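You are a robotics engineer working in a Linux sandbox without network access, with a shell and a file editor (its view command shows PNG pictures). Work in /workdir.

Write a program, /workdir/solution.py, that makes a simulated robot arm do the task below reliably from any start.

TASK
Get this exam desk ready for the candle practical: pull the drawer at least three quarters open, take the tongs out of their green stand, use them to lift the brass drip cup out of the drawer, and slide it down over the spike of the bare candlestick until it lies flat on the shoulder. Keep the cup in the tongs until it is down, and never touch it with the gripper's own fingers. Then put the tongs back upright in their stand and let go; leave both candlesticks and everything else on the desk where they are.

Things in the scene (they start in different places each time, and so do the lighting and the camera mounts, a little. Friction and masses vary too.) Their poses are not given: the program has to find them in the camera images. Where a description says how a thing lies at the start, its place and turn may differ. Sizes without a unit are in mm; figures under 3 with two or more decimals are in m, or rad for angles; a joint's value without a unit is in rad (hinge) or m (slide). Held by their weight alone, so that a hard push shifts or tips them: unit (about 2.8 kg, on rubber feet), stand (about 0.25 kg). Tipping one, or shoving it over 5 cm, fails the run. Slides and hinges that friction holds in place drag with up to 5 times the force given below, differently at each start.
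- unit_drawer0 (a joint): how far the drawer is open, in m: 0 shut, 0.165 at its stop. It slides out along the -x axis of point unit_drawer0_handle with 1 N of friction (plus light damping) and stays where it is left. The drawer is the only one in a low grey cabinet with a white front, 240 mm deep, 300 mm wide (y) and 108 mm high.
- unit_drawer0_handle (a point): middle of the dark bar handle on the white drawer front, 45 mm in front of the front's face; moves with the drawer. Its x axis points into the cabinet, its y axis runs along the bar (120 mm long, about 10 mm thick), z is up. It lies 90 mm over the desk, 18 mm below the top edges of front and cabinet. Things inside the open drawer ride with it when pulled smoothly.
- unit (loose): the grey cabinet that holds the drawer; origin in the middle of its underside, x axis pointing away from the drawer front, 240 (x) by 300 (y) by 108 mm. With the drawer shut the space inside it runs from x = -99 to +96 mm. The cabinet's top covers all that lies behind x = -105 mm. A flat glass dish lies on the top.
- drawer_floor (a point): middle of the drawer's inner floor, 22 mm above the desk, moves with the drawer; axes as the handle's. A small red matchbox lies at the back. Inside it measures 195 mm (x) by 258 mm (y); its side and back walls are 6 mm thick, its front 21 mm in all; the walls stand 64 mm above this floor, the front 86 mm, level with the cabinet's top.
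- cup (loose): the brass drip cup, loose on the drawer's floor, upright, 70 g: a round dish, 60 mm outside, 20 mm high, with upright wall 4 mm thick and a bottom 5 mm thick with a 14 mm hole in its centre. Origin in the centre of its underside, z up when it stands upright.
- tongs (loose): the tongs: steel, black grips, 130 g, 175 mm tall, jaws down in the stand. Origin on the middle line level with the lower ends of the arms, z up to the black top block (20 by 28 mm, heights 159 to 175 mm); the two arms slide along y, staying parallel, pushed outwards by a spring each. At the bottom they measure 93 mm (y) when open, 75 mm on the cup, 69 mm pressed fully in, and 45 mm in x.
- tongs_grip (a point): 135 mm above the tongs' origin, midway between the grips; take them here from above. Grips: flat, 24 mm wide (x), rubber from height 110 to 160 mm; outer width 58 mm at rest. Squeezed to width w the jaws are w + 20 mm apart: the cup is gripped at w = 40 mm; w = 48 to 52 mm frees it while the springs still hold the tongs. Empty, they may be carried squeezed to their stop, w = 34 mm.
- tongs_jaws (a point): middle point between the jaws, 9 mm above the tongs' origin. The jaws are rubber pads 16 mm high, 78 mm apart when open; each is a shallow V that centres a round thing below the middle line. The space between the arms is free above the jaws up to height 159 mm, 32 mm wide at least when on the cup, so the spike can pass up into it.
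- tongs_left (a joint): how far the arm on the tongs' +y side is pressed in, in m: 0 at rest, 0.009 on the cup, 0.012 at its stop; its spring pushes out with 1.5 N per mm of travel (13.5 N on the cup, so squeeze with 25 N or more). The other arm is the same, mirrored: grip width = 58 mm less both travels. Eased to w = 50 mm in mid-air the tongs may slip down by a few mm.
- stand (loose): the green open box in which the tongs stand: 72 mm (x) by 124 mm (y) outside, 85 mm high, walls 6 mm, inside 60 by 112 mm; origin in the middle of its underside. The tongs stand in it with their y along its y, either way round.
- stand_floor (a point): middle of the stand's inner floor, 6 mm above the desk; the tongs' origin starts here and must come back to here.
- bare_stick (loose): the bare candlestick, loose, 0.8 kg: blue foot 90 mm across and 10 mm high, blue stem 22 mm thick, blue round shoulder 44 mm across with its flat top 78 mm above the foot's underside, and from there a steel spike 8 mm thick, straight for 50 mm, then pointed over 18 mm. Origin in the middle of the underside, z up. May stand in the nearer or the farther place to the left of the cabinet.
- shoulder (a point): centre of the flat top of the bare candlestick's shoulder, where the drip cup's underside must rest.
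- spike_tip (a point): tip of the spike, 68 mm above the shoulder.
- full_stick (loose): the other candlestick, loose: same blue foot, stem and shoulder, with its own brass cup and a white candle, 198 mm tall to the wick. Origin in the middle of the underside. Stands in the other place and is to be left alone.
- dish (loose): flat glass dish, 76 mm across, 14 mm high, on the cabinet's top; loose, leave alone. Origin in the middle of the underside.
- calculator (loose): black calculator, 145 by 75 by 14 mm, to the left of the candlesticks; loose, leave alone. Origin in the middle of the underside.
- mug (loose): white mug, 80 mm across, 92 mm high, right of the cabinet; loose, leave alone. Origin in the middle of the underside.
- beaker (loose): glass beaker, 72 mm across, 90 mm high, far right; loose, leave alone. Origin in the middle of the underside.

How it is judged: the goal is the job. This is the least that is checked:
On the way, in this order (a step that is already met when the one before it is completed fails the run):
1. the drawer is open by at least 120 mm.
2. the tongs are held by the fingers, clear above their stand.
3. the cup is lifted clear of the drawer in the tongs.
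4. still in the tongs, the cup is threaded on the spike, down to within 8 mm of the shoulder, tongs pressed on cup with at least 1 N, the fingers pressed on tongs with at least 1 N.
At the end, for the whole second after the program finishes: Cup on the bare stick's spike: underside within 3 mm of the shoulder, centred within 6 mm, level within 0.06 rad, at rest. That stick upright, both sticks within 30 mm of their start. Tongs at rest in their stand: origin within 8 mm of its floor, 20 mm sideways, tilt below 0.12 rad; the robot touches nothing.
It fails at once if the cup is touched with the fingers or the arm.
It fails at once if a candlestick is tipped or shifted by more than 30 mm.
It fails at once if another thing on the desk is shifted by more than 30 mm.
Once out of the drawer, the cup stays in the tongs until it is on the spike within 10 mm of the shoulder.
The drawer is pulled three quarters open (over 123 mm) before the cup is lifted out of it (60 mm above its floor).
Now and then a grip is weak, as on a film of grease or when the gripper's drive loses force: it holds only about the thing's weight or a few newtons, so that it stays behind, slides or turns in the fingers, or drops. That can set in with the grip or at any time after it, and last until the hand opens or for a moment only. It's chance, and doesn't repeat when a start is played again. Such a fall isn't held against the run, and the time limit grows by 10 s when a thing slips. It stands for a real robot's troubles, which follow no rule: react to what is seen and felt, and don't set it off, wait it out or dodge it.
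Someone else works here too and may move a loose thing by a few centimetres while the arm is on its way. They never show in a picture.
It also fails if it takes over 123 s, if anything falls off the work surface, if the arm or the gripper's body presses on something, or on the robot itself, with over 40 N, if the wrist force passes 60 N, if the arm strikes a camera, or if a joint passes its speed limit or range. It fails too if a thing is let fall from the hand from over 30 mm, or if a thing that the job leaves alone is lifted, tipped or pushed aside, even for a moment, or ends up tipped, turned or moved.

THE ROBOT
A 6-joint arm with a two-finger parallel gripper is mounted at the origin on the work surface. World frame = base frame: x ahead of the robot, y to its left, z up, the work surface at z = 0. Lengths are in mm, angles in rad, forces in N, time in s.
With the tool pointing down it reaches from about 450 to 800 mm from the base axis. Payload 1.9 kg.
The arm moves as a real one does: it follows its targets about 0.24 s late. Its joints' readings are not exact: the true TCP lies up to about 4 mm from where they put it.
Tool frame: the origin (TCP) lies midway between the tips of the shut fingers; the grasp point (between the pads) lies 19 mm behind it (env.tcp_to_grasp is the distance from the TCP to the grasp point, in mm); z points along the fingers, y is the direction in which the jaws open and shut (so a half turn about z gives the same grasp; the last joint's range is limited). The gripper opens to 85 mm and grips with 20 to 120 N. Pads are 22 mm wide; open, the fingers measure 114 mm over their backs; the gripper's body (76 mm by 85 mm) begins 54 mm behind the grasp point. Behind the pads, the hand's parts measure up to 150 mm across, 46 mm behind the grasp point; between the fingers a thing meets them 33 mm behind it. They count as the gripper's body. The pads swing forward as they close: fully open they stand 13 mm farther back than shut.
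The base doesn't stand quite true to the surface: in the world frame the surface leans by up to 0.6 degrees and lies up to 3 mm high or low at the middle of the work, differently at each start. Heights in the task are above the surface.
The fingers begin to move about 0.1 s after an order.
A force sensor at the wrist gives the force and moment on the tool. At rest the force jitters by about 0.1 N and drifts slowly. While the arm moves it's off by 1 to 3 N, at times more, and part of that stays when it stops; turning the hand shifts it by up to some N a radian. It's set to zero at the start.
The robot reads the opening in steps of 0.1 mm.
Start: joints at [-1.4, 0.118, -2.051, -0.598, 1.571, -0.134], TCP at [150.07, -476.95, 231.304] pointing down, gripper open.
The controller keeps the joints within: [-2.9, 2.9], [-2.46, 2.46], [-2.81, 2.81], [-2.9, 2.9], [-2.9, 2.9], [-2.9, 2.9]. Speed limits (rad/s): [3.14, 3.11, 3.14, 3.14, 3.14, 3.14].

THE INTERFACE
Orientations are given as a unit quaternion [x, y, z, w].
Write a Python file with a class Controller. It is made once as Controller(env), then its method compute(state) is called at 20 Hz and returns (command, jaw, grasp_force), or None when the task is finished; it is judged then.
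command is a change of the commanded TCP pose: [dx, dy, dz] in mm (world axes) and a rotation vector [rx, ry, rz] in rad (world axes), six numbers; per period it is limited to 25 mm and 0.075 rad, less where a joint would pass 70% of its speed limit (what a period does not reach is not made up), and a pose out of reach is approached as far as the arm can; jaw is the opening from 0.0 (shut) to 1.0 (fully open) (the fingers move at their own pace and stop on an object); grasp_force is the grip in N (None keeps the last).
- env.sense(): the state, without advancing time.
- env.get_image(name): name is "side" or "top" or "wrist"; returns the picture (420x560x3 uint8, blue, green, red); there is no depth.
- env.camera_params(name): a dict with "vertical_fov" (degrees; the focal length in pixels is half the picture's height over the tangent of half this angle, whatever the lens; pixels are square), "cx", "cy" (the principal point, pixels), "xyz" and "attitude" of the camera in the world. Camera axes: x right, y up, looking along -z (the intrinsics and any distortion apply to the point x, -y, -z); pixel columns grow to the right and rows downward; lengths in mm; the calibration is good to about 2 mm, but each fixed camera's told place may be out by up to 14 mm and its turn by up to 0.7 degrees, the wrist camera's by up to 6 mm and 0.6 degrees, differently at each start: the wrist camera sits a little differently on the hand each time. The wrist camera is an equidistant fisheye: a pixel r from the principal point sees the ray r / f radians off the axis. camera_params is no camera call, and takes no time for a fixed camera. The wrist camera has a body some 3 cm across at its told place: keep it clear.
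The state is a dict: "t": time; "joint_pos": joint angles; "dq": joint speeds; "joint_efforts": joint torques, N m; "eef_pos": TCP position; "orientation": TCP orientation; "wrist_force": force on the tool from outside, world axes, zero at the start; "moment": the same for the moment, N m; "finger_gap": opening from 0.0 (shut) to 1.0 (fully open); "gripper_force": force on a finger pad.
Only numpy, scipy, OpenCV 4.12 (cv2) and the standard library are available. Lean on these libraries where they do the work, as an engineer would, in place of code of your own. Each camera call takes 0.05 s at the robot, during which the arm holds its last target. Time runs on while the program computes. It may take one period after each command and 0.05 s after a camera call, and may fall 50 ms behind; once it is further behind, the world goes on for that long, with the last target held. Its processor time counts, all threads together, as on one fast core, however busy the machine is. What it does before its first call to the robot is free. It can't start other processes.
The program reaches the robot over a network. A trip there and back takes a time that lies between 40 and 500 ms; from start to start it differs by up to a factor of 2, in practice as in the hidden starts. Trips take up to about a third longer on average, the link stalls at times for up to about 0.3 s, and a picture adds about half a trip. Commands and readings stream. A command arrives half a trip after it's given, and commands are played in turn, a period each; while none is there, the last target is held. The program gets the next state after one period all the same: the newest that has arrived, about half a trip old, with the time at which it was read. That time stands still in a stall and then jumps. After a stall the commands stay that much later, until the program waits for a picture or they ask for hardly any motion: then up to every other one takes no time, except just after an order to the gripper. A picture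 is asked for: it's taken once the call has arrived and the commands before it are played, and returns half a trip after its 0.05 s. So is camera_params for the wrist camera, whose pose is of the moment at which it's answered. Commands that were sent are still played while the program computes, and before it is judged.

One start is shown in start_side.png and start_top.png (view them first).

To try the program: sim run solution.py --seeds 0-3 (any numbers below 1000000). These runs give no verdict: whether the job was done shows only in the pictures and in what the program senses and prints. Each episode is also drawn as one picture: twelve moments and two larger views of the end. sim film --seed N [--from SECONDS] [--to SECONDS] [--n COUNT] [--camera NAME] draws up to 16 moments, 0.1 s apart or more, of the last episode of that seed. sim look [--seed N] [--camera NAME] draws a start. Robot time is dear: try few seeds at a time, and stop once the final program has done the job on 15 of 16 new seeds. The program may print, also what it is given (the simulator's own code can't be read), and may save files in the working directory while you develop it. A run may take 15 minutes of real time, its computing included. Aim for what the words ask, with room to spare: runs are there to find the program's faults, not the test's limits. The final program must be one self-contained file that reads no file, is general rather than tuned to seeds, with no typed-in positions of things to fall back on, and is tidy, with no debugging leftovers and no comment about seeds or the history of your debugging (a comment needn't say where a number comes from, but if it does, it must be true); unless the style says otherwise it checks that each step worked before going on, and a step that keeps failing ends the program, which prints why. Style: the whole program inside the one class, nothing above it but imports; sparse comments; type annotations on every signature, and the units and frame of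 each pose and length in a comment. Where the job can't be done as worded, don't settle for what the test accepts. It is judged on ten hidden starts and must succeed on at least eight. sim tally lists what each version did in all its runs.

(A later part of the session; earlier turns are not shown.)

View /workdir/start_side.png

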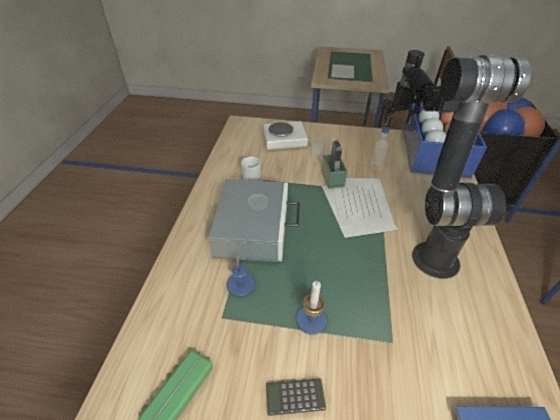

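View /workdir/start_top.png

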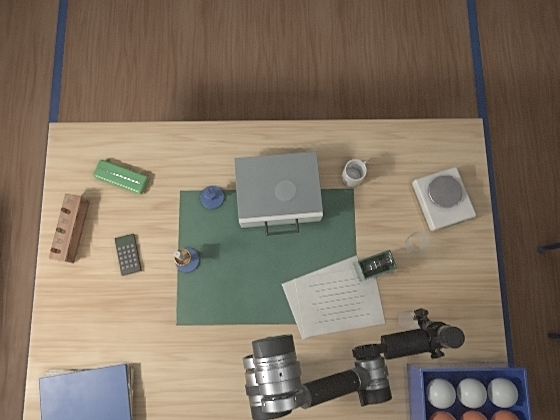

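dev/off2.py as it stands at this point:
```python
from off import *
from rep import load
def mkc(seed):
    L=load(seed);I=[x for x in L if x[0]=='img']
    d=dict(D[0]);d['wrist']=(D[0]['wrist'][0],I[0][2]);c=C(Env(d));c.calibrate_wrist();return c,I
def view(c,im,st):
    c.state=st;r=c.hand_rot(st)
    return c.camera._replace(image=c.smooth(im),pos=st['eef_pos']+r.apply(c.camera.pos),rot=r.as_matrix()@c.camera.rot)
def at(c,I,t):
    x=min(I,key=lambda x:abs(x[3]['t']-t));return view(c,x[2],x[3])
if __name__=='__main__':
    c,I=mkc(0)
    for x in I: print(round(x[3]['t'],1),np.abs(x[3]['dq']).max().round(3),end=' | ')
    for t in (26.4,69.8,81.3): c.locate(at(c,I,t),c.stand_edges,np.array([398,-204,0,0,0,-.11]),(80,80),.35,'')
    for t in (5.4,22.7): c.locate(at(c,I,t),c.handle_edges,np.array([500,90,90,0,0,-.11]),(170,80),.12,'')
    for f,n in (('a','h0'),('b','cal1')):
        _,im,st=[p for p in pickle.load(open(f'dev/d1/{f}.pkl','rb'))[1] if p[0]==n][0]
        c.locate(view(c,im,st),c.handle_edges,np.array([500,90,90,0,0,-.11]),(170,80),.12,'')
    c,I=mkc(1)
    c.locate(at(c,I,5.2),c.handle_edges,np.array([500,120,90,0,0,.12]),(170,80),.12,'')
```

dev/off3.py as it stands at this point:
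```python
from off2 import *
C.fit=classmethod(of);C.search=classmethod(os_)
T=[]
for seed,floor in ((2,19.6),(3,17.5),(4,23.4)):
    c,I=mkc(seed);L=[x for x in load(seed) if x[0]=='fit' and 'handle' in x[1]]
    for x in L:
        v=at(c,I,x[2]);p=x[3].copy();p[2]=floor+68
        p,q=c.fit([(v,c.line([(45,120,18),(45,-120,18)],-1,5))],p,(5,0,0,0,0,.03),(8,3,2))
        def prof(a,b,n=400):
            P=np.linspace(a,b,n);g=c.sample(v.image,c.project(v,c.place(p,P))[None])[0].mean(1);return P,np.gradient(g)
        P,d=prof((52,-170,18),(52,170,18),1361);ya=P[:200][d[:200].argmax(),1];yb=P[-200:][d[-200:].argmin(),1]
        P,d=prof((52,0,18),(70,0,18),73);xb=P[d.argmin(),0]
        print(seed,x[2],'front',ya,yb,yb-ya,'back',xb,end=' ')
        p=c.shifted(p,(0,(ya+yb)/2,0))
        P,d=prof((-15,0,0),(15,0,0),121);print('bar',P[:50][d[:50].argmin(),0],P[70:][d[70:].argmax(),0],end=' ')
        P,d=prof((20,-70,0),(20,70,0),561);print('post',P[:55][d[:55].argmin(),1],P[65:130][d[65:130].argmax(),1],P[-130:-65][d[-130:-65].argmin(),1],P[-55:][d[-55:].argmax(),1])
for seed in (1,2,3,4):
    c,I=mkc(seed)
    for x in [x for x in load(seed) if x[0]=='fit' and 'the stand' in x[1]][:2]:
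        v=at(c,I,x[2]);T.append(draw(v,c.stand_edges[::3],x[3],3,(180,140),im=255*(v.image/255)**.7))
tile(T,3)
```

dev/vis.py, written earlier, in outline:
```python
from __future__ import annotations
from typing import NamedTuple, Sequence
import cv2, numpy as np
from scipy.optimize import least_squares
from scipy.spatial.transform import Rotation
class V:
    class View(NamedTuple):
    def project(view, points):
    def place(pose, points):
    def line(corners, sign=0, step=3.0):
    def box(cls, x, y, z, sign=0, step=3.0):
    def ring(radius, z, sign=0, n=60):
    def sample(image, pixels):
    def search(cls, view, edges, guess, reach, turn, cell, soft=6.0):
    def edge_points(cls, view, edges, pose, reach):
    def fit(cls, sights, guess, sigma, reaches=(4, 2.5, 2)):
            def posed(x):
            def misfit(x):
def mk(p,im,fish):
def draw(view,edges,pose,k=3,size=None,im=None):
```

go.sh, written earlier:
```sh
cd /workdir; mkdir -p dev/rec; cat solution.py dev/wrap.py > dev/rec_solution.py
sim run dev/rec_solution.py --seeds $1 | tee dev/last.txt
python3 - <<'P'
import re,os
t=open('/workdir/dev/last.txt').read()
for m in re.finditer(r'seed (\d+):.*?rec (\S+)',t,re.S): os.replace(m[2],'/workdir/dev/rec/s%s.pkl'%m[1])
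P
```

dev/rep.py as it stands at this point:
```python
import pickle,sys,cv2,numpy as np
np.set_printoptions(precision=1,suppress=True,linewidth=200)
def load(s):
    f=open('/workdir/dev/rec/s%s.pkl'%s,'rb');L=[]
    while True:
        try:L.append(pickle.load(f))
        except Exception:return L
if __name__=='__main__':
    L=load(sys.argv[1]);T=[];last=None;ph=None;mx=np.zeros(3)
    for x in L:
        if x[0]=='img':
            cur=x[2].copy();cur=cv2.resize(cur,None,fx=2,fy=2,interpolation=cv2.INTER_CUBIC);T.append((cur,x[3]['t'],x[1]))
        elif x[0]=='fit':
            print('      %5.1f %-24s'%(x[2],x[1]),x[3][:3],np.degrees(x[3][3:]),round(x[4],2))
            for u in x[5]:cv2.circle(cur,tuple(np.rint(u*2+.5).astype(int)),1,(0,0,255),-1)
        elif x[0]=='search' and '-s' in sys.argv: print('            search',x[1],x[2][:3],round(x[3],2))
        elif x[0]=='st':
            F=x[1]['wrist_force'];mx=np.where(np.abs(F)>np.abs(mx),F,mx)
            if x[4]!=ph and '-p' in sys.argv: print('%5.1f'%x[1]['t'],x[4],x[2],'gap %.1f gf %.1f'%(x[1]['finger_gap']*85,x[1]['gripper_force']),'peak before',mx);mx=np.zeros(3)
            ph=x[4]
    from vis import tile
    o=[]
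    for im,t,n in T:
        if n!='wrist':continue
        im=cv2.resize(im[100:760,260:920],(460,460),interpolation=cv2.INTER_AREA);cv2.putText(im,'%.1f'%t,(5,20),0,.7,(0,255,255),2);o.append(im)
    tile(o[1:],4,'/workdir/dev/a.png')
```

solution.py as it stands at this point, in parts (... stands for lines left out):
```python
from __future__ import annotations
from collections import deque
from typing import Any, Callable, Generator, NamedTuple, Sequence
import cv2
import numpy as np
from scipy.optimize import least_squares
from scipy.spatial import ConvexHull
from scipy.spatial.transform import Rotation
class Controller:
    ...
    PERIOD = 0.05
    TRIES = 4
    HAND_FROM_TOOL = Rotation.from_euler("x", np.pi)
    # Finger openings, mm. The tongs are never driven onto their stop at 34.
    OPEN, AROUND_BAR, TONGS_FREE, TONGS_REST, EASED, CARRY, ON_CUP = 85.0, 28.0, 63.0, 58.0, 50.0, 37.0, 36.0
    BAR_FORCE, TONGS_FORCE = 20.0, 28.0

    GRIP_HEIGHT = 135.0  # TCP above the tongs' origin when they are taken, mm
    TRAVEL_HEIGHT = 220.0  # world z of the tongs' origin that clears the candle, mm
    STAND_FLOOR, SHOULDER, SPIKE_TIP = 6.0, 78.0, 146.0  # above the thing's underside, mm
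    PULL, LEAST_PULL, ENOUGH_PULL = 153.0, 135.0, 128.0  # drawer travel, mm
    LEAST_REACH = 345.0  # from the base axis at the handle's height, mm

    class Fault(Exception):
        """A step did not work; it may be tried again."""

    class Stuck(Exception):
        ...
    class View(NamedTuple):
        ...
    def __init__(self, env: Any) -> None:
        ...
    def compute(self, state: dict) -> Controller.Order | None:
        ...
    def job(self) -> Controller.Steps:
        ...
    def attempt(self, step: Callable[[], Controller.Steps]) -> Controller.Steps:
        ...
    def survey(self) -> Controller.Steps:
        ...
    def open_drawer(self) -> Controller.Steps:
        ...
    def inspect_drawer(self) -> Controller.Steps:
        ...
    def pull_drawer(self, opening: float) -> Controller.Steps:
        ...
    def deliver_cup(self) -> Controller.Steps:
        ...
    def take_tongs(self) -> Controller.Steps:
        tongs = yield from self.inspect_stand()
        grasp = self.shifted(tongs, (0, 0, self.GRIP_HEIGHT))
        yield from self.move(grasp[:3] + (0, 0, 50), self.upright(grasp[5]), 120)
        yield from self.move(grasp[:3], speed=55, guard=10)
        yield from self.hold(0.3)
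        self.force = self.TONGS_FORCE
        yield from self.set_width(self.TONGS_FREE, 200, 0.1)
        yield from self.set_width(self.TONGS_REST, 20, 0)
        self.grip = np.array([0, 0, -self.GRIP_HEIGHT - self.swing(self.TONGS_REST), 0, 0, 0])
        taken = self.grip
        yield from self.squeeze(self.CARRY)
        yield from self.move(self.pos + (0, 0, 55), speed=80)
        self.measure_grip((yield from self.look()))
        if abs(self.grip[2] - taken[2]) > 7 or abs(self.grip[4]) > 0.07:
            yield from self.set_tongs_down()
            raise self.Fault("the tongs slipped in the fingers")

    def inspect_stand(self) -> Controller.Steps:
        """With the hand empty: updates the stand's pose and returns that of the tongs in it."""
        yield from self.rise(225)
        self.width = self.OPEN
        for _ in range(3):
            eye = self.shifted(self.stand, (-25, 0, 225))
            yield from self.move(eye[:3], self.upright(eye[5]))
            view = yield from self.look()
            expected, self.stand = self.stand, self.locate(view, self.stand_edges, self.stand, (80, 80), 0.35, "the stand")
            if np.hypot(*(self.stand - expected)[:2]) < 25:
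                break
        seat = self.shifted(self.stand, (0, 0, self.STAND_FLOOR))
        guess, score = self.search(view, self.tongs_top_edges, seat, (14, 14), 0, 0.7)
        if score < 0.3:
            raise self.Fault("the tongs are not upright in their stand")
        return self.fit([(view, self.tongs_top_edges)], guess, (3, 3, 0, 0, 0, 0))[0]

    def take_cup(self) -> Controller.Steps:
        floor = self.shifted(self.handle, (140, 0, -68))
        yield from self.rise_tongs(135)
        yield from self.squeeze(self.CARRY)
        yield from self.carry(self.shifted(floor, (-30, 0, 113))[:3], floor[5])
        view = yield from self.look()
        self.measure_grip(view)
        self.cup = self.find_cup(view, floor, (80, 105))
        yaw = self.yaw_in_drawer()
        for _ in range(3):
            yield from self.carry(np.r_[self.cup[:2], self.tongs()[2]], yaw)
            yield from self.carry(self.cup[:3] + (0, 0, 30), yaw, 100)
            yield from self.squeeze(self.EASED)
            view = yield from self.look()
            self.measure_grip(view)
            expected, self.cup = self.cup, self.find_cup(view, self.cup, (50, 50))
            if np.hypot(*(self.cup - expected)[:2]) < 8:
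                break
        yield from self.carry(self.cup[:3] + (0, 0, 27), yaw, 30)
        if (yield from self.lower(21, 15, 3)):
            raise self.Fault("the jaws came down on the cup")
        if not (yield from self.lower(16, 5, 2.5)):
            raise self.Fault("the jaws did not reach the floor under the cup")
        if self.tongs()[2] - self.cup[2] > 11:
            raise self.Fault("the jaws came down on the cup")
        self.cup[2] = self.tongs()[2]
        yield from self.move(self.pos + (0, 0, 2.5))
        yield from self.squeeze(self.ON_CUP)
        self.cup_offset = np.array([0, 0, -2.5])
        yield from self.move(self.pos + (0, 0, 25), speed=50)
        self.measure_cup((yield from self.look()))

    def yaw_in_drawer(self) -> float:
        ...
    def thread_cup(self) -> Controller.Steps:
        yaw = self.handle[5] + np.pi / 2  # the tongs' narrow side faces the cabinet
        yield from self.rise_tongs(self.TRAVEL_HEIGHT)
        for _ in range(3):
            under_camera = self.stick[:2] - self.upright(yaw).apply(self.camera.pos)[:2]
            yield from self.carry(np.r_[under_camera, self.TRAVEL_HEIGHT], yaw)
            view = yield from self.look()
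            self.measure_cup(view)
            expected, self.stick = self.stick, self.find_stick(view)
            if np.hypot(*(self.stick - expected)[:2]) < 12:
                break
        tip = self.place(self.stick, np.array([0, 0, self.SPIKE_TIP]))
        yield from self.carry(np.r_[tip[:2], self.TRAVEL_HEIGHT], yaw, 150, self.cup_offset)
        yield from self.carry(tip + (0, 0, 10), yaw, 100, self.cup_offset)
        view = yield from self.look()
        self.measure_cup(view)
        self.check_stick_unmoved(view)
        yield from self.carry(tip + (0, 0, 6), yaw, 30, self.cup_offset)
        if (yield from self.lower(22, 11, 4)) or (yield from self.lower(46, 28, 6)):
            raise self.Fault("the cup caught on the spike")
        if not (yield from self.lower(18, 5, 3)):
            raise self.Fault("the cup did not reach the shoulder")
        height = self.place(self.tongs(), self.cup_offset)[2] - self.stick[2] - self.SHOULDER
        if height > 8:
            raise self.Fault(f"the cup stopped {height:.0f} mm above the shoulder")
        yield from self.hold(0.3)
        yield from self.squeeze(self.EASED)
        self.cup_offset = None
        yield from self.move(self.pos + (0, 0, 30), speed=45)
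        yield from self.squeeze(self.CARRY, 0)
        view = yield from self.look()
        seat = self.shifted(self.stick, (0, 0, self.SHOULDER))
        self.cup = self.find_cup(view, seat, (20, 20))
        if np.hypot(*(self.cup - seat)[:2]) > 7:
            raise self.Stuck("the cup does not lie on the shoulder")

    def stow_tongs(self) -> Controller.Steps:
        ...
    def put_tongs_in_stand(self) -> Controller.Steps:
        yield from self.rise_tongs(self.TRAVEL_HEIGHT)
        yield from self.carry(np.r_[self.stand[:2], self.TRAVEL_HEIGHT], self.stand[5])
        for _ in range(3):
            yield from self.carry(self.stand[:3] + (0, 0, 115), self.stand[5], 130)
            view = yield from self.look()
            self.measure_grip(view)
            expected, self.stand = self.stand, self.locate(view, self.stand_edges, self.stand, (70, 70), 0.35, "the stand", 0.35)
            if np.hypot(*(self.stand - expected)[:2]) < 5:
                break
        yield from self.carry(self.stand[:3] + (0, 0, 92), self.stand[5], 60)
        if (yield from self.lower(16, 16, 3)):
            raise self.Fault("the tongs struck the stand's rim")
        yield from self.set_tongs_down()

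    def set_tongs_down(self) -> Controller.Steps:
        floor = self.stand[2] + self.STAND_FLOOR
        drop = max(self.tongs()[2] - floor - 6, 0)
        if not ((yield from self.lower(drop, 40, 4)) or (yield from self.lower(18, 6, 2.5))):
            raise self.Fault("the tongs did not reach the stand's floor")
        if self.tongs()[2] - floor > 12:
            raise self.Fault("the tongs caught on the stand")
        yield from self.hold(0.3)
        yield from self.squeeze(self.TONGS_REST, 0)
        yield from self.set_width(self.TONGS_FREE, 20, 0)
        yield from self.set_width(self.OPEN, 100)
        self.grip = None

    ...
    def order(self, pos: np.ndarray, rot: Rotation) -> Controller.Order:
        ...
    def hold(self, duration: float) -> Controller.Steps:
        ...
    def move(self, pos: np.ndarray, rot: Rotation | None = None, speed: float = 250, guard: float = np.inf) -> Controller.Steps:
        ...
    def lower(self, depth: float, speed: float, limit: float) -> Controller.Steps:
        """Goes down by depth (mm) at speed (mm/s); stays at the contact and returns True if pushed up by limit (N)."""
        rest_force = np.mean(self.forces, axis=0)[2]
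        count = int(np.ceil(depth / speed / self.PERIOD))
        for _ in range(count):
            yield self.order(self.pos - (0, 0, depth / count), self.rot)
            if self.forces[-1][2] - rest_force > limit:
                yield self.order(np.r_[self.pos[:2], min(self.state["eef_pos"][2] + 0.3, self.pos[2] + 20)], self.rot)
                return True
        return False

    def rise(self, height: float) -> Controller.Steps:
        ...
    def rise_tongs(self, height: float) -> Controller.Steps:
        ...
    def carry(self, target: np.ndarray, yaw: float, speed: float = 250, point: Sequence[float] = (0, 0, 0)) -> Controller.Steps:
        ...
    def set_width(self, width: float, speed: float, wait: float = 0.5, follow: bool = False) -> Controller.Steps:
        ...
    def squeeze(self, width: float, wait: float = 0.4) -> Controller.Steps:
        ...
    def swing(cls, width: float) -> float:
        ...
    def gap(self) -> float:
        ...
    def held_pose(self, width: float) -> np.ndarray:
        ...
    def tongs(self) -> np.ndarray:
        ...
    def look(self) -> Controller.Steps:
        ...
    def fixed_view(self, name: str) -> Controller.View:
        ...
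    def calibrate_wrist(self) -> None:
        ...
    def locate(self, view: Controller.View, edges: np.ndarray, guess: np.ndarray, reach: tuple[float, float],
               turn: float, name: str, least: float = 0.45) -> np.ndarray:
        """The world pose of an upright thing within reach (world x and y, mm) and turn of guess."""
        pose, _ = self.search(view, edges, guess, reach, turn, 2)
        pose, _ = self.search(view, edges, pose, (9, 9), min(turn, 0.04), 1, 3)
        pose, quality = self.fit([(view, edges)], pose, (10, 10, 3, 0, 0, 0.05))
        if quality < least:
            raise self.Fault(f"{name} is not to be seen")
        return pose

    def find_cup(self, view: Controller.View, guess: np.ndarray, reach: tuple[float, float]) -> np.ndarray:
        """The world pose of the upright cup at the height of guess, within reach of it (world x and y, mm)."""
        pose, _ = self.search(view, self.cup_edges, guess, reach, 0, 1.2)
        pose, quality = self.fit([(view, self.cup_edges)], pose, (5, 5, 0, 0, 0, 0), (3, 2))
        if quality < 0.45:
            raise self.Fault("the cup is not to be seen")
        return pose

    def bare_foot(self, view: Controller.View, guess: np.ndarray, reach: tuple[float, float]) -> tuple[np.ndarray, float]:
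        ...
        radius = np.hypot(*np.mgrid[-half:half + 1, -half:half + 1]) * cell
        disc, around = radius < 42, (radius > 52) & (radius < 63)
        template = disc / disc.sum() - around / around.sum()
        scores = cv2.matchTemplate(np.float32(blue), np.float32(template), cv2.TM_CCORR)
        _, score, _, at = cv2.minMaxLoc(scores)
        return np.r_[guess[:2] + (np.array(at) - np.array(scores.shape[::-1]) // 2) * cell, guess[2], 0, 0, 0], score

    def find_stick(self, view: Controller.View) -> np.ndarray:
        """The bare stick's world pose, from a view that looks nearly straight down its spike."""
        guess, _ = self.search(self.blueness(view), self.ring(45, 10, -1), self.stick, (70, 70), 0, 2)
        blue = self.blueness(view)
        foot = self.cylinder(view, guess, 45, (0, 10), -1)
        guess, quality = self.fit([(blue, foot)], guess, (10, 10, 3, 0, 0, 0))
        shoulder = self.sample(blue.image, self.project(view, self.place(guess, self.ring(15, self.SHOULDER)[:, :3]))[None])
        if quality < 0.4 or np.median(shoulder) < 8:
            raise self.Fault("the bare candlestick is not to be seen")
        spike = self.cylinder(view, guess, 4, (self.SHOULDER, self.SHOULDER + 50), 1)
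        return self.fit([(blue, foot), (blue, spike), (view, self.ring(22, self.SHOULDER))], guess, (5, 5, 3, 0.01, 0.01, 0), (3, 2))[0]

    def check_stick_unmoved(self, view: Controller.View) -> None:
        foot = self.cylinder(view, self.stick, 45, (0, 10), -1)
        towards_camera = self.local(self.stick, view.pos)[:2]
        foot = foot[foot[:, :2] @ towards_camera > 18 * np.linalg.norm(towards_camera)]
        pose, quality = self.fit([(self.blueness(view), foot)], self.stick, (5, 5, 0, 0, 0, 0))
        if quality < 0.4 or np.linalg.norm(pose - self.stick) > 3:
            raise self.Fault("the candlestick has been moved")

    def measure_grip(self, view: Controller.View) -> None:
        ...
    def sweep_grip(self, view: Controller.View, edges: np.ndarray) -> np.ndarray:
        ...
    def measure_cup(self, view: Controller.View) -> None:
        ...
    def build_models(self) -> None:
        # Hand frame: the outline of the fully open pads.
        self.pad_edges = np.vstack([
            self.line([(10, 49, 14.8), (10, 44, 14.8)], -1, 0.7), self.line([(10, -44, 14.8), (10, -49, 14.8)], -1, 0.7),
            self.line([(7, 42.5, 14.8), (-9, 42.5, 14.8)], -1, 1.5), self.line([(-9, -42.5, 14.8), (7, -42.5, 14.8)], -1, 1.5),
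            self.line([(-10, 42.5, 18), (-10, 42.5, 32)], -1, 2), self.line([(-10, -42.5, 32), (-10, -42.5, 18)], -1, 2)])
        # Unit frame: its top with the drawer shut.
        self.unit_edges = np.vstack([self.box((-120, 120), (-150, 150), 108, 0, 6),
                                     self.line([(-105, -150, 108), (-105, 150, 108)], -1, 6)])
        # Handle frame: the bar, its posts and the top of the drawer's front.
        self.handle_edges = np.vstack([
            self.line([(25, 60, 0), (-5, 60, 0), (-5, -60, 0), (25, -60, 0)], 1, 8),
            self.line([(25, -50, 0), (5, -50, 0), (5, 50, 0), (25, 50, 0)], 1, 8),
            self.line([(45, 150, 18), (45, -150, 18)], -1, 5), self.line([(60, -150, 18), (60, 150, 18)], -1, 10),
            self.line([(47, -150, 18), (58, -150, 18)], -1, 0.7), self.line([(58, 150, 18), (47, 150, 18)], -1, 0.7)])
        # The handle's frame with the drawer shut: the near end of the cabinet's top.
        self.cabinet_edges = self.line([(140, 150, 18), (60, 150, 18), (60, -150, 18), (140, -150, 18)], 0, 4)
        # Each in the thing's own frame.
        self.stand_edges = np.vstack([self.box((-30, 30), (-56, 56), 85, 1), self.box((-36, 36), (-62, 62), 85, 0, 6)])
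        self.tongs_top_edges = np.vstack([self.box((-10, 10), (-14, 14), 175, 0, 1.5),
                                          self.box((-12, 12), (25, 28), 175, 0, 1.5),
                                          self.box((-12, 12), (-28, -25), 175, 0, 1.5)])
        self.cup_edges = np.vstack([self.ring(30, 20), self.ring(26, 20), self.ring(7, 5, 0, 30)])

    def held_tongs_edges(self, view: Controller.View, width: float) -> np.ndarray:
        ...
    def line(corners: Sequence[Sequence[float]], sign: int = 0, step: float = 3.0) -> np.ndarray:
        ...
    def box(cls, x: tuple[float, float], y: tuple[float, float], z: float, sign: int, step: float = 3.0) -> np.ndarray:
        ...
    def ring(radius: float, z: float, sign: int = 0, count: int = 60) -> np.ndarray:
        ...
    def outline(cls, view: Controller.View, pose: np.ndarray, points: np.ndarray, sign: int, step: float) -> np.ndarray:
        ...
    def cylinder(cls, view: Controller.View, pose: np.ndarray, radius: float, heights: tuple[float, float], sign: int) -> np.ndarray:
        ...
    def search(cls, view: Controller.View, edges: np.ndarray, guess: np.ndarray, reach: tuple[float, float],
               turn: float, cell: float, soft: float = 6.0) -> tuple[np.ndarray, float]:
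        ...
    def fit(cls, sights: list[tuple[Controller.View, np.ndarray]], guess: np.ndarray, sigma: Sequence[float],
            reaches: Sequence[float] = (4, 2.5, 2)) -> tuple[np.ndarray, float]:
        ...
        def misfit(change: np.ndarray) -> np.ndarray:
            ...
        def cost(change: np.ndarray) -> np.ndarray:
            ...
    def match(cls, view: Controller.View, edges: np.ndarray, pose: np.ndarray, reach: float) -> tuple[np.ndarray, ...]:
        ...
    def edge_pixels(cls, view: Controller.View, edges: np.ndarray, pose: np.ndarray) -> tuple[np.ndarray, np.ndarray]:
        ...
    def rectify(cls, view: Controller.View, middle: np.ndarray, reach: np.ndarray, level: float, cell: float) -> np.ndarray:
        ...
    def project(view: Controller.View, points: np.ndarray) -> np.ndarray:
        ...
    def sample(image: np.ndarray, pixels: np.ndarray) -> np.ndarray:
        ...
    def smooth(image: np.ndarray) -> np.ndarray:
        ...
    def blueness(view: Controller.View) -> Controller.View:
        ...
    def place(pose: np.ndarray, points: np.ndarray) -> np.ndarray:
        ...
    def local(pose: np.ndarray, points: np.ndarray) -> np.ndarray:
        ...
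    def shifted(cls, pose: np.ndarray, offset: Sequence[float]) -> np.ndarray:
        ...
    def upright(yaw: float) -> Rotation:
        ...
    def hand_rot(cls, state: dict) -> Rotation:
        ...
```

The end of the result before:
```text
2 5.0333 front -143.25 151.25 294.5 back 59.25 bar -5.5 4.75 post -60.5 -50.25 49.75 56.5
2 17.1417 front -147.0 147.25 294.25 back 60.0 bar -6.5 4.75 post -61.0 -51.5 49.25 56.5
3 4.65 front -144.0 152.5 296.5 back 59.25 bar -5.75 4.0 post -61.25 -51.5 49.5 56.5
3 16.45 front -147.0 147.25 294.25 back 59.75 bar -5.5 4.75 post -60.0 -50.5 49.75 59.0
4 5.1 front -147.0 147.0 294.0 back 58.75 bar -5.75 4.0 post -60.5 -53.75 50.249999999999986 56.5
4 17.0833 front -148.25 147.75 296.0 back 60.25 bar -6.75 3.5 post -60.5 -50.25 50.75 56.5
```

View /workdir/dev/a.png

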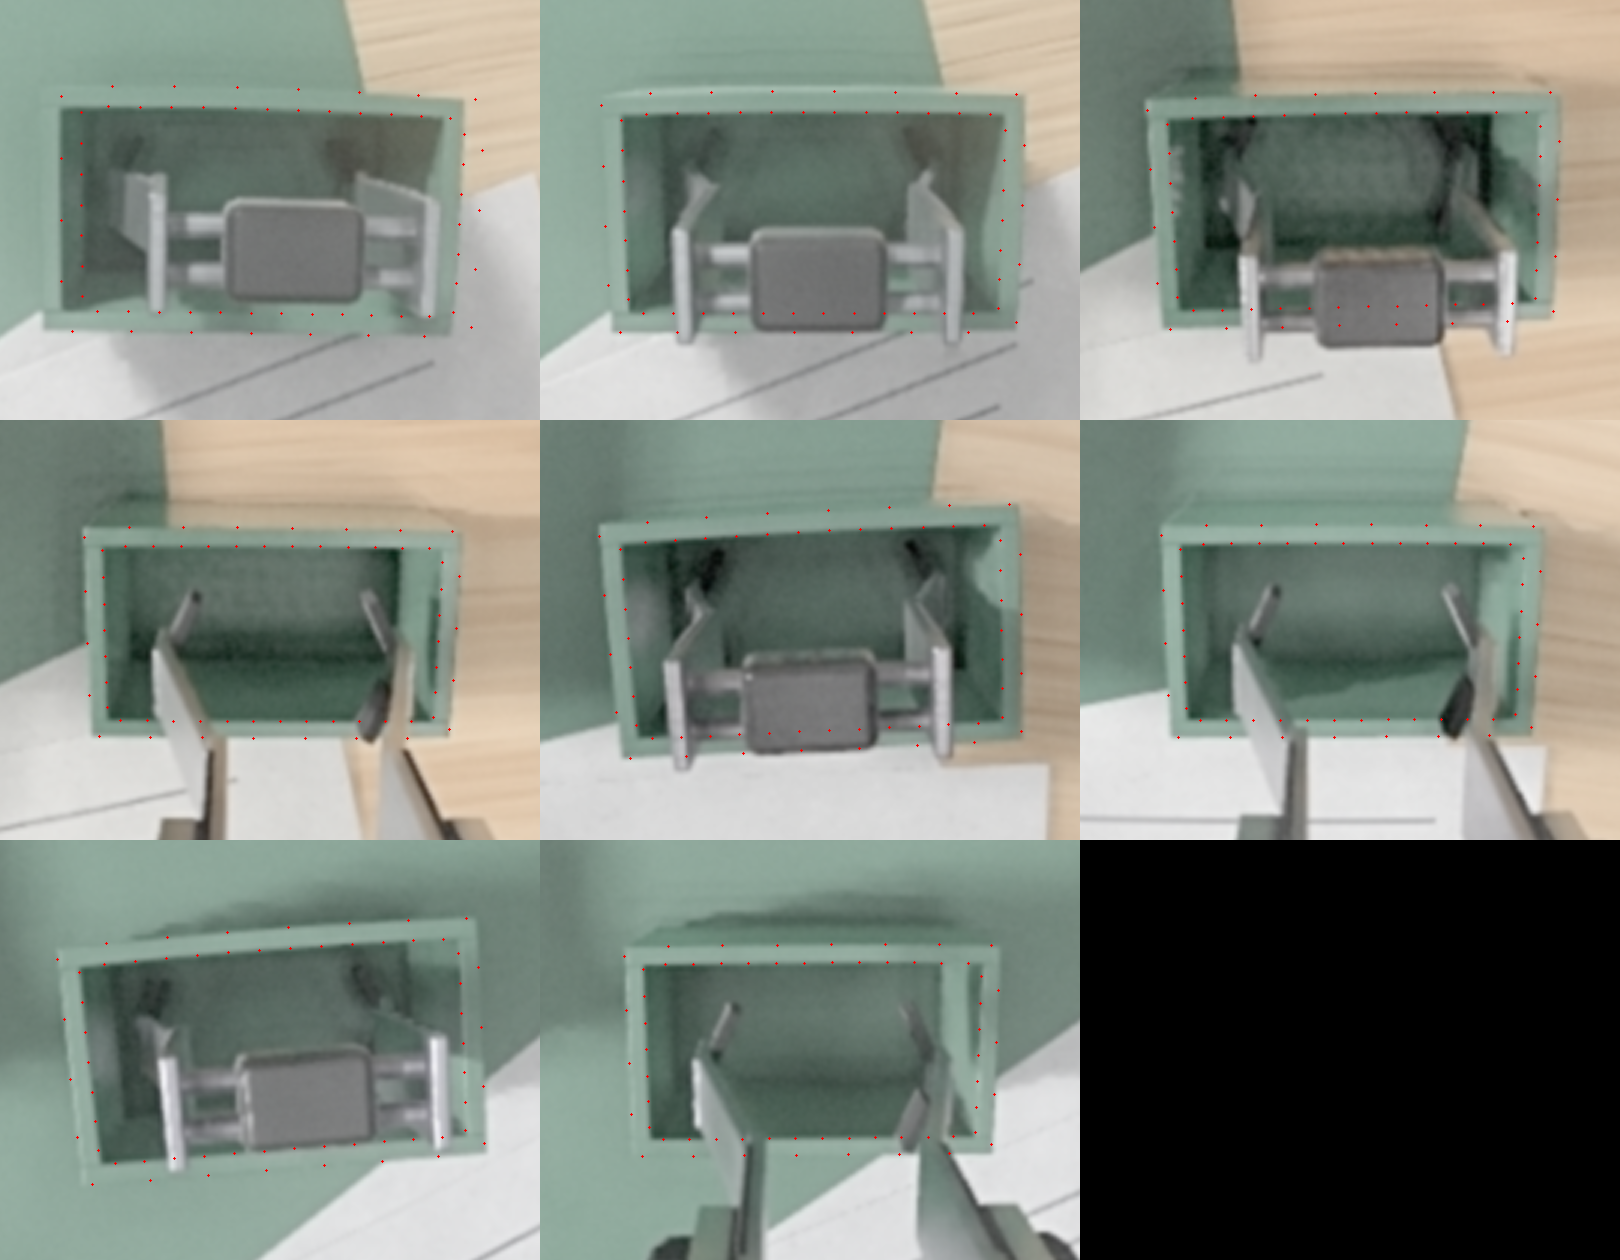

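```bash
cd /workdir; python3 - <<'E'
s=open('solution.py').read()
def rep(a,b):
    global s
    assert a in s,a
    s=s.replace(a,b)
rep("""            self.line([(45, 150, 18), (45, -150, 18)], -1, 5), self.line([(60, -150, 18), (60, 150, 18)], -1, 10),
            self.line([(47, -150, 18), (58, -150, 18)], -1, 0.7), self.line([(58, 150, 18), (47, 150, 18)], -1, 0.7)])
""","""            self.line([(45, 145, 18), (45, -145, 18)], -1, 5), self.line([(59.5, -145, 18), (59.5, 145, 18)], -1, 10),
            self.line([(47, -147.4, 18), (58, -147.4, 18)], -1, 0.7), self.line([(58, 147.4, 18), (47, 147.4, 18)], -1, 0.7)])
""")
rep("""               turn: float, name: str, least: float = 0.45) -> np.ndarray:""","""               turn: float, name: str) -> np.ndarray:""")
rep("        if quality < least:\n","        if quality < 0.4:\n")
rep("""    def find_cup(self""","""    def find_stand(self, view: Controller.View) -> np.ndarray:
        \"\"\"The stand's world pose. Its edges also match one wall's thickness aside, where the rim is less even.\"\"\"
        rough = self.locate(view, self.stand_edges, self.stand, (80, 80), 0.35, "the stand")
        best, best_score = rough, -1.0
        for shift in ((0, 0, 0), (6, 0, 0), (-6, 0, 0), (0, 6, 0), (0, -6, 0)):
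            pose, quality = self.fit([(view, self.stand_edges)], self.shifted(rough, shift), (10, 10, 1, 0, 0, 0.02), (3, 2))
            rim = self.sample(view.image, self.project(view, self.place(pose, self.stand_rim))[None])[0]
            evenness = np.mean(np.abs(rim / (np.median(rim, axis=0) + 1) - 1).max(1) < 0.12)
            if quality + evenness > best_score:
                best, best_score = pose, quality + evenness
        return best

    def find_cup(self""")
rep("""self.locate(view, self.stand_edges, self.stand, (80, 80), 0.35, "the stand")
            if""","""self.find_stand(view)
            if""")
rep("""self.locate(view, self.stand_edges, self.stand, (70, 70), 0.35, "the stand", 0.35)""","self.find_stand(view)")
rep("""        self.tongs_top_edges =""","""        self.stand_rim = self.box((-33, 33), (-59, 59), 85, 0)[:, :3]
        self.tongs_top_edges =""")
rep("self.shifted(self.stand, (-25, 0, 225))","self.shifted(self.stand, (-55, 0, 225))")
rep("self.cylinder(view, guess, 45, (0, 10), -1)","self.cylinder(view, guess, self.FOOT, (0, 10), -1)")
rep("self.cylinder(view, self.stick, 45, (0, 10), -1)","self.cylinder(view, self.stick, self.FOOT, (0, 10), -1)")
rep("self.ring(45, 10, -1)","self.ring(self.FOOT, 10, -1)")
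rep("    PULL, LEAST","    FOOT = 44.6  # radius of a candlestick's foot as it shows in a picture, mm\n    PULL, LEAST")
rep("self.lower(21, 15, 3)","self.lower(20, 15, 3)")
rep("self.lower(16, 5, 2.5)","self.lower(22, 5, 2.5)")
rep("self.lower(46, 28, 6)","self.lower(45, 28, 6)")
rep("self.lower(18, 5, 3)","self.lower(22, 5, 3)")
rep("self.lower(18, 6, 2.5)","self.lower(22, 6, 2.5)")
rep("if self.forces[-1][2] - rest_force > limit:","if (self.forces[-1][2] + self.forces[-2][2]) / 2 - rest_force > limit:")
open('solution.py','w').write(s)
E
cat > dev/off3.py <<'E'
from off2 import *
C.fit=classmethod(of);C.search=classmethod(os_)
for seed,floor in ((0,23.8),(1,0),(2,19.6),(3,17.5),(4,23.4)):
    c,I=mkc(seed)
    for x in [x for x in load(seed) if x[0]=='fit' and 'handle' in x[1] and seed]:
        g=x[3].copy();g[2]=90;print(seed,floor+68,c.locate(at(c,I,x[2]),c.handle_edges,g+[10,10,0,0,0,0],(170,80),.12,''))
    for x in [x for x in load(seed) if x[0]=='fit' and 'the stand' in x[1]]:
        c.stand=x[3].copy();c.stand[2]=0;t=time.time();print('   stand',x[3][:3],c.find_stand(at(c,I,x[2]))[:3],round(time.time()-t,2))
E
python3 dev/off3.py; bash dev/go.sh 5-8
```

```text
   stand [ 390.6 -208.4   -0. ] [ 391.7 -202.1    0.2] 0.14
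   stand [ 391.5 -201.2    0. ] [ 391.5 -201.2   -0. ] 0.14
   stand [ 391.5 -201.3    0.2] [ 391.5 -201.3    0.2] 0.14
   stand [ 389.9 -200.9   -0.1] [ 389.9 -200.9   -0. ] 0.14
1 68 [511.8  98.7  88.3   0.    0.    0.1]
1 68 [358.2  81.8  90.7   0.    0.    0.1]
   stand [ 391.2 -277.2    0.6] [ 392.7 -271.1    0.8] 0.14
   stand [ 393.1 -270.7    0.9] [ 393.1 -270.7    0.9] 0.13
2 87.6 [510.5 -69.6  87.8   0.    0.   -0.1]
2 87.6 [356.5 -54.9  87.4   0.    0.   -0.1]
   stand [ 418.4 -366.1   -4. ] [ 418.4 -366.1   -4. ] 0.13
   stand [ 418.2 -365.    -5.6] [ 418.2 -365.    -5.6] 0.13
   stand [ 418.  -364.9   -4.5] [ 418.  -364.9   -4.5] 0.13
3 85.5 [487.5  34.6  86.5   0.    0.    0. ]
3 85.5 [343.6  32.2  85.2   0.    0.    0. ]
   stand [ 431.  -288.8   -4.8] [ 431.  -288.8   -4.9] 0.14
   stand [ 430.3 -287.7   -7.1] [ 430.2 -287.7   -7.1] 0.13
   stand [ 430.5 -288.    -5.6] [ 430.4 -288.    -5.6] 0.13
4 91.4 [580.8 139.4  91.1   0.    0.   -0.1]
4 91.4 [426.8 153.   92.4   0.    0.   -0.1]
   stand [ 432.9 -171.2    2.2] [ 432.9 -171.2    2.2] 0.13
   stand [ 432.9 -170.5    2.1] [ 432.9 -170.5    2.1] 0.14
   stand [ 432.4 -170.5    2.3] [ 432.4 -170.5    2.3] 0.13
seed 5: ran (70.43 s, 1.85 s of it while the program computed)
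  peaks (forces smoothed over 0.04 s; joint_speed as a share of its limit): {'wrist_N': 17.37, 'joint_speed': 0.4}
  printed:
    rec /workdir/dev/rec/14393652026.pkl
    Done: the cup lies on the shoulder and the tongs are in their stand.
seed 6: ran (71.78 s, 1.92 s of it while the program computed)
  peaks (forces smoothed over 0.04 s; joint_speed as a share of its limit): {'wrist_N': 18.24, 'joint_speed': 0.41}
  printed:
    rec /workdir/dev/rec/14393637133.pkl
    Done: the cup lies on the shoulder and the tongs are in their stand.
seed 7: ran (70.97 s, 1.81 s of it while the program computed)
  peaks (forces smoothed over 0.04 s; joint_speed as a share of its limit): {'wrist_N': 19.81, 'joint_speed': 0.41}
  printed:
    rec /workdir/dev/rec/14393609522.pkl
    Done: the cup lies on the shoulder and the tongs are in their stand.
seed 8: ran (73.53 s, 1.88 s of it while the program computed)
  peaks (forces smoothed over 0.04 s; joint_speed as a share of its limit): {'wrist_N': 18.24, 'joint_speed': 0.4}
  printed:
    rec /workdir/dev/rec/14393560618.pkl
    Done: the cup lies on the shoulder and the tongs are in their stand.
seed 5 drawn, picture: /workdir/pics/film_27_5.png
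seed 6 drawn, picture: /workdir/pics/film_27_6.png
seed 7 drawn, picture: /workdir/pics/film_27_7.png
seed 8 drawn, picture: /workdir/pics/film_27_8.png
4 run
```

```bash
cd /workdir; cat > dev/sum.py <<'E'
from rep import *
import glob
from vis import tile
T=[]
for s in sys.argv[1:]:
    L=load(s);F=[x for x in L if x[0]=='fit'];S=[x for x in L if x[0]=='st']
    q={}
    for x in F:
        if x[1]!='find_stand': q.setdefault(x[1].split(':')[-1].replace('the ',''),[]).append(x[4])
    print('seed',s,' '.join('%s=%.2f'%(k,min(v)) for k,v in q.items()))
    g=np.array([np.r_[x[3][[0,2]],np.degrees(x[3][4])] for x in F if x[1]=='measure_grip'])
    sr=[x for x in L if x[0]=='search']
    print('    top',[round(x[3],2) for x in sr if x[1]=='survey'],'tongs top',[round(x[3],2) for x in sr if x[1]=='inspect_stand'],'grip x,z,pitch min',g.min(0) if len(g) else '','max',g.max(0) if len(g) else '')
    def seq(n): return ' '.join(str(x[3][:3].round().astype(int)) for x in F if n in x[1])
    print('    handle',seq('handle'),'cab',seq('cabinet'),'cup',seq('find_cup'));print('    stand',seq('the stand'),'stick',seq('find_stick'))
    f=np.array([x[1]['wrist_force'] for x in S if 'thread_cup/lower' in x[4]])
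    if len(f)>20: print('    threading lateral force range',np.ptp(f[:-12],axis=0))
    p=sorted(glob.glob('/workdir/pics/film_*_%s.png'%s),key=lambda n:int(n.split('_')[-2]))[-1];im=cv2.imread(p)
    st=[x for x in L if x[0]=='img'];k=[i for i,x in enumerate(L) if x[0]=='fit' and x[1]=='find_cup']
    w=[x for x in L[:k[-1]] if x[0]=='img'][-1][2][110:260,220:370] if k else np.zeros((150,150,3),'u1')
    o=np.hstack([im[760:1000,220:440],im[800:1040,680:1060],cv2.resize(w,(240,240))]).copy();cv2.putText(o,s,(5,25),0,.8,(0,255,255),2);T.append(o)
tile(T,2,'/workdir/dev/a.png')
E
python3 dev/sum.py 2 3 4 5 6 7 8
```

View /workdir/dev/a.png

```text
seed 2 calibrate_wrist=1.00 handle=0.68 cabinet=0.80 stand=0.77 inspect_stand=0.58 measure_grip=0.68 find_cup=0.71 measure_cup=0.76 find_stick=0.86 check_stick_unmoved=1.00
    top [0.87, 0.86] tongs top [0.52, 0.55] grip x,z,pitch min [  -2.6 -138.2   -0.1] max [  -1.8 -137.     0.3]
    handle [511 -74  90] [355 -55  82] cab [511 -69  86] cup [485 -33  14] [484 -36  14] [640 202  72]
    stand [ 418 -366   -4] [ 418 -365   -6] [ 418 -365   -5] stick [639 206  -3] [639 206  -6] [639 204  -5] [639 204  -6]
    threading lateral force range [1.5 1.4 1.1]
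seed 3 calibrate_wrist=1.00 handle=0.66 cabinet=0.87 stand=0.74 inspect_stand=0.56 measure_grip=0.83 find_cup=0.53 measure_cup=0.65 find_stick=0.87 check_stick_unmoved=1.00
    top [0.85, 0.81] tongs top [0.52, 0.54] grip x,z,pitch min [  -0.8 -139.    -0.6] max [   0.1 -137.4   -0.2]
    handle [488  31  89] [342  32  80] cab [488  37  85] cup [453  22  12] [449  24  12] [591 319  70]
    stand [ 431 -289   -5] [ 430 -288   -7] [ 430 -288   -6] stick [591 320  -5] [591 321  -8] [591 320  -6] [591 320  -8]
    threading lateral force range [1.3 0.9 1.2]
seed 4 calibrate_wrist=1.00 handle=0.76 cabinet=0.78 stand=0.84 inspect_stand=0.68 measure_grip=0.81 find_cup=0.72 measure_cup=0.66 find_stick=0.71 check_stick_unmoved=1.00
    top [0.83, 0.65] tongs top [0.61, 0.56] grip x,z,pitch min [  -4.  -137.6    0.5] max [  -2.9 -135.7    0.8]
    handle [581 139  87] [425 153  87] cab [582 138  89] cup [551 125  19] [550 124  19] [403 414  75]
    stand [ 433 -171    2] [ 433 -171    2] [ 432 -171    2] stick [403 413  -2] [403 413  -3]
    threading lateral force range [1.2 1.3 1.1]
seed 5 calibrate_wrist=0.98 handle=0.89 cabinet=0.83 stand=0.85 inspect_stand=0.65 measure_grip=0.61 find_cup=0.69 measure_cup=0.65 find_stick=0.81 check_stick_unmoved=1.00
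    top [0.84, 0.79] tongs top [0.52, 0.52] grip x,z,pitch min [  -1.2 -139.    -0.2] max [  -0.2 -137.4    0.2]
    handle [493 141  90] [339 147  90] cab [494 140  88] cup [443 128  22] [442 126  22] [378 420  81]
    stand [ 392 -226   -4] [ 391 -225   -5] [ 391 -225   -4] stick [377 421   5] [377 421   3]
    threading lateral force range [1.4 1.6 1.2]
seed 6 calibrate_wrist=1.00 handle=0.89 cabinet=0.79 stand=0.87 inspect_stand=0.66 measure_grip=0.81 find_cup=0.64 measure_cup=0.55 find_stick=0.90 check_stick_unmoved=1.00
    top [0.78, 0.8] tongs top [0.49, 0.6] grip x,z,pitch min [  -2.2 -137.9    0.4] max [  -0.9 -136.7    0.9]
    handle [513 -57  91] [358 -52  92] cab [511 -56  89] cup [500 -38  24] [500 -39  24] [524 245  79]
    stand [ 420 -414    2] [ 420 -413    0] [ 419 -413    2] stick [522 244   3] [522 245   1]
    threading lateral force range [1.2 1.3 1.2]
seed 7 calibrate_wrist=1.00 handle=0.87 cabinet=0.84 stand=0.91 inspect_stand=0.67 measure_grip=0.77 find_cup=0.67 measure_cup=0.63 find_stick=0.73 check_stick_unmoved=1.00
    top [0.84, 0.85] tongs top [0.56, 0.53] grip x,z,pitch min [   0.8 -138.8    0. ] max [   2.2 -136.8    0.4]
    handle [493  19  90] [344  28  89] cab [494  19  88] cup [463  74  21] [462  73  21] [541 398  78]
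    stand [ 378 -312   -3] [ 377 -311   -4] [ 377 -311   -3] stick [540 397   2] [540 397   0]
    threading lateral force range [1.5 1.2 1.3]
seed 8 calibrate_wrist=1.00 handle=0.92 cabinet=0.84 stand=0.86 inspect_stand=0.67 measure_grip=0.78 find_cup=0.68 measure_cup=0.66 find_stick=0.87 check_stick_unmoved=1.00
    top [0.85, 0.79] tongs top [0.5, 0.5] grip x,z,pitch min [  -2.7 -138.7    0.3] max [  -2.2 -136.9    0.6]
    handle [575  33  88] [421  21  90] cab [575  33  85] cup [559  17  22] [558  16  22] [318 299  75]
    stand [ 463 -337    0] [ 462 -337   -2] [ 462 -336    0] stick [316 299  -1] [315 299  -4] [318 299  -1] [318 299  -3]
    threading lateral force range [1.2 1.2 1.4]
```

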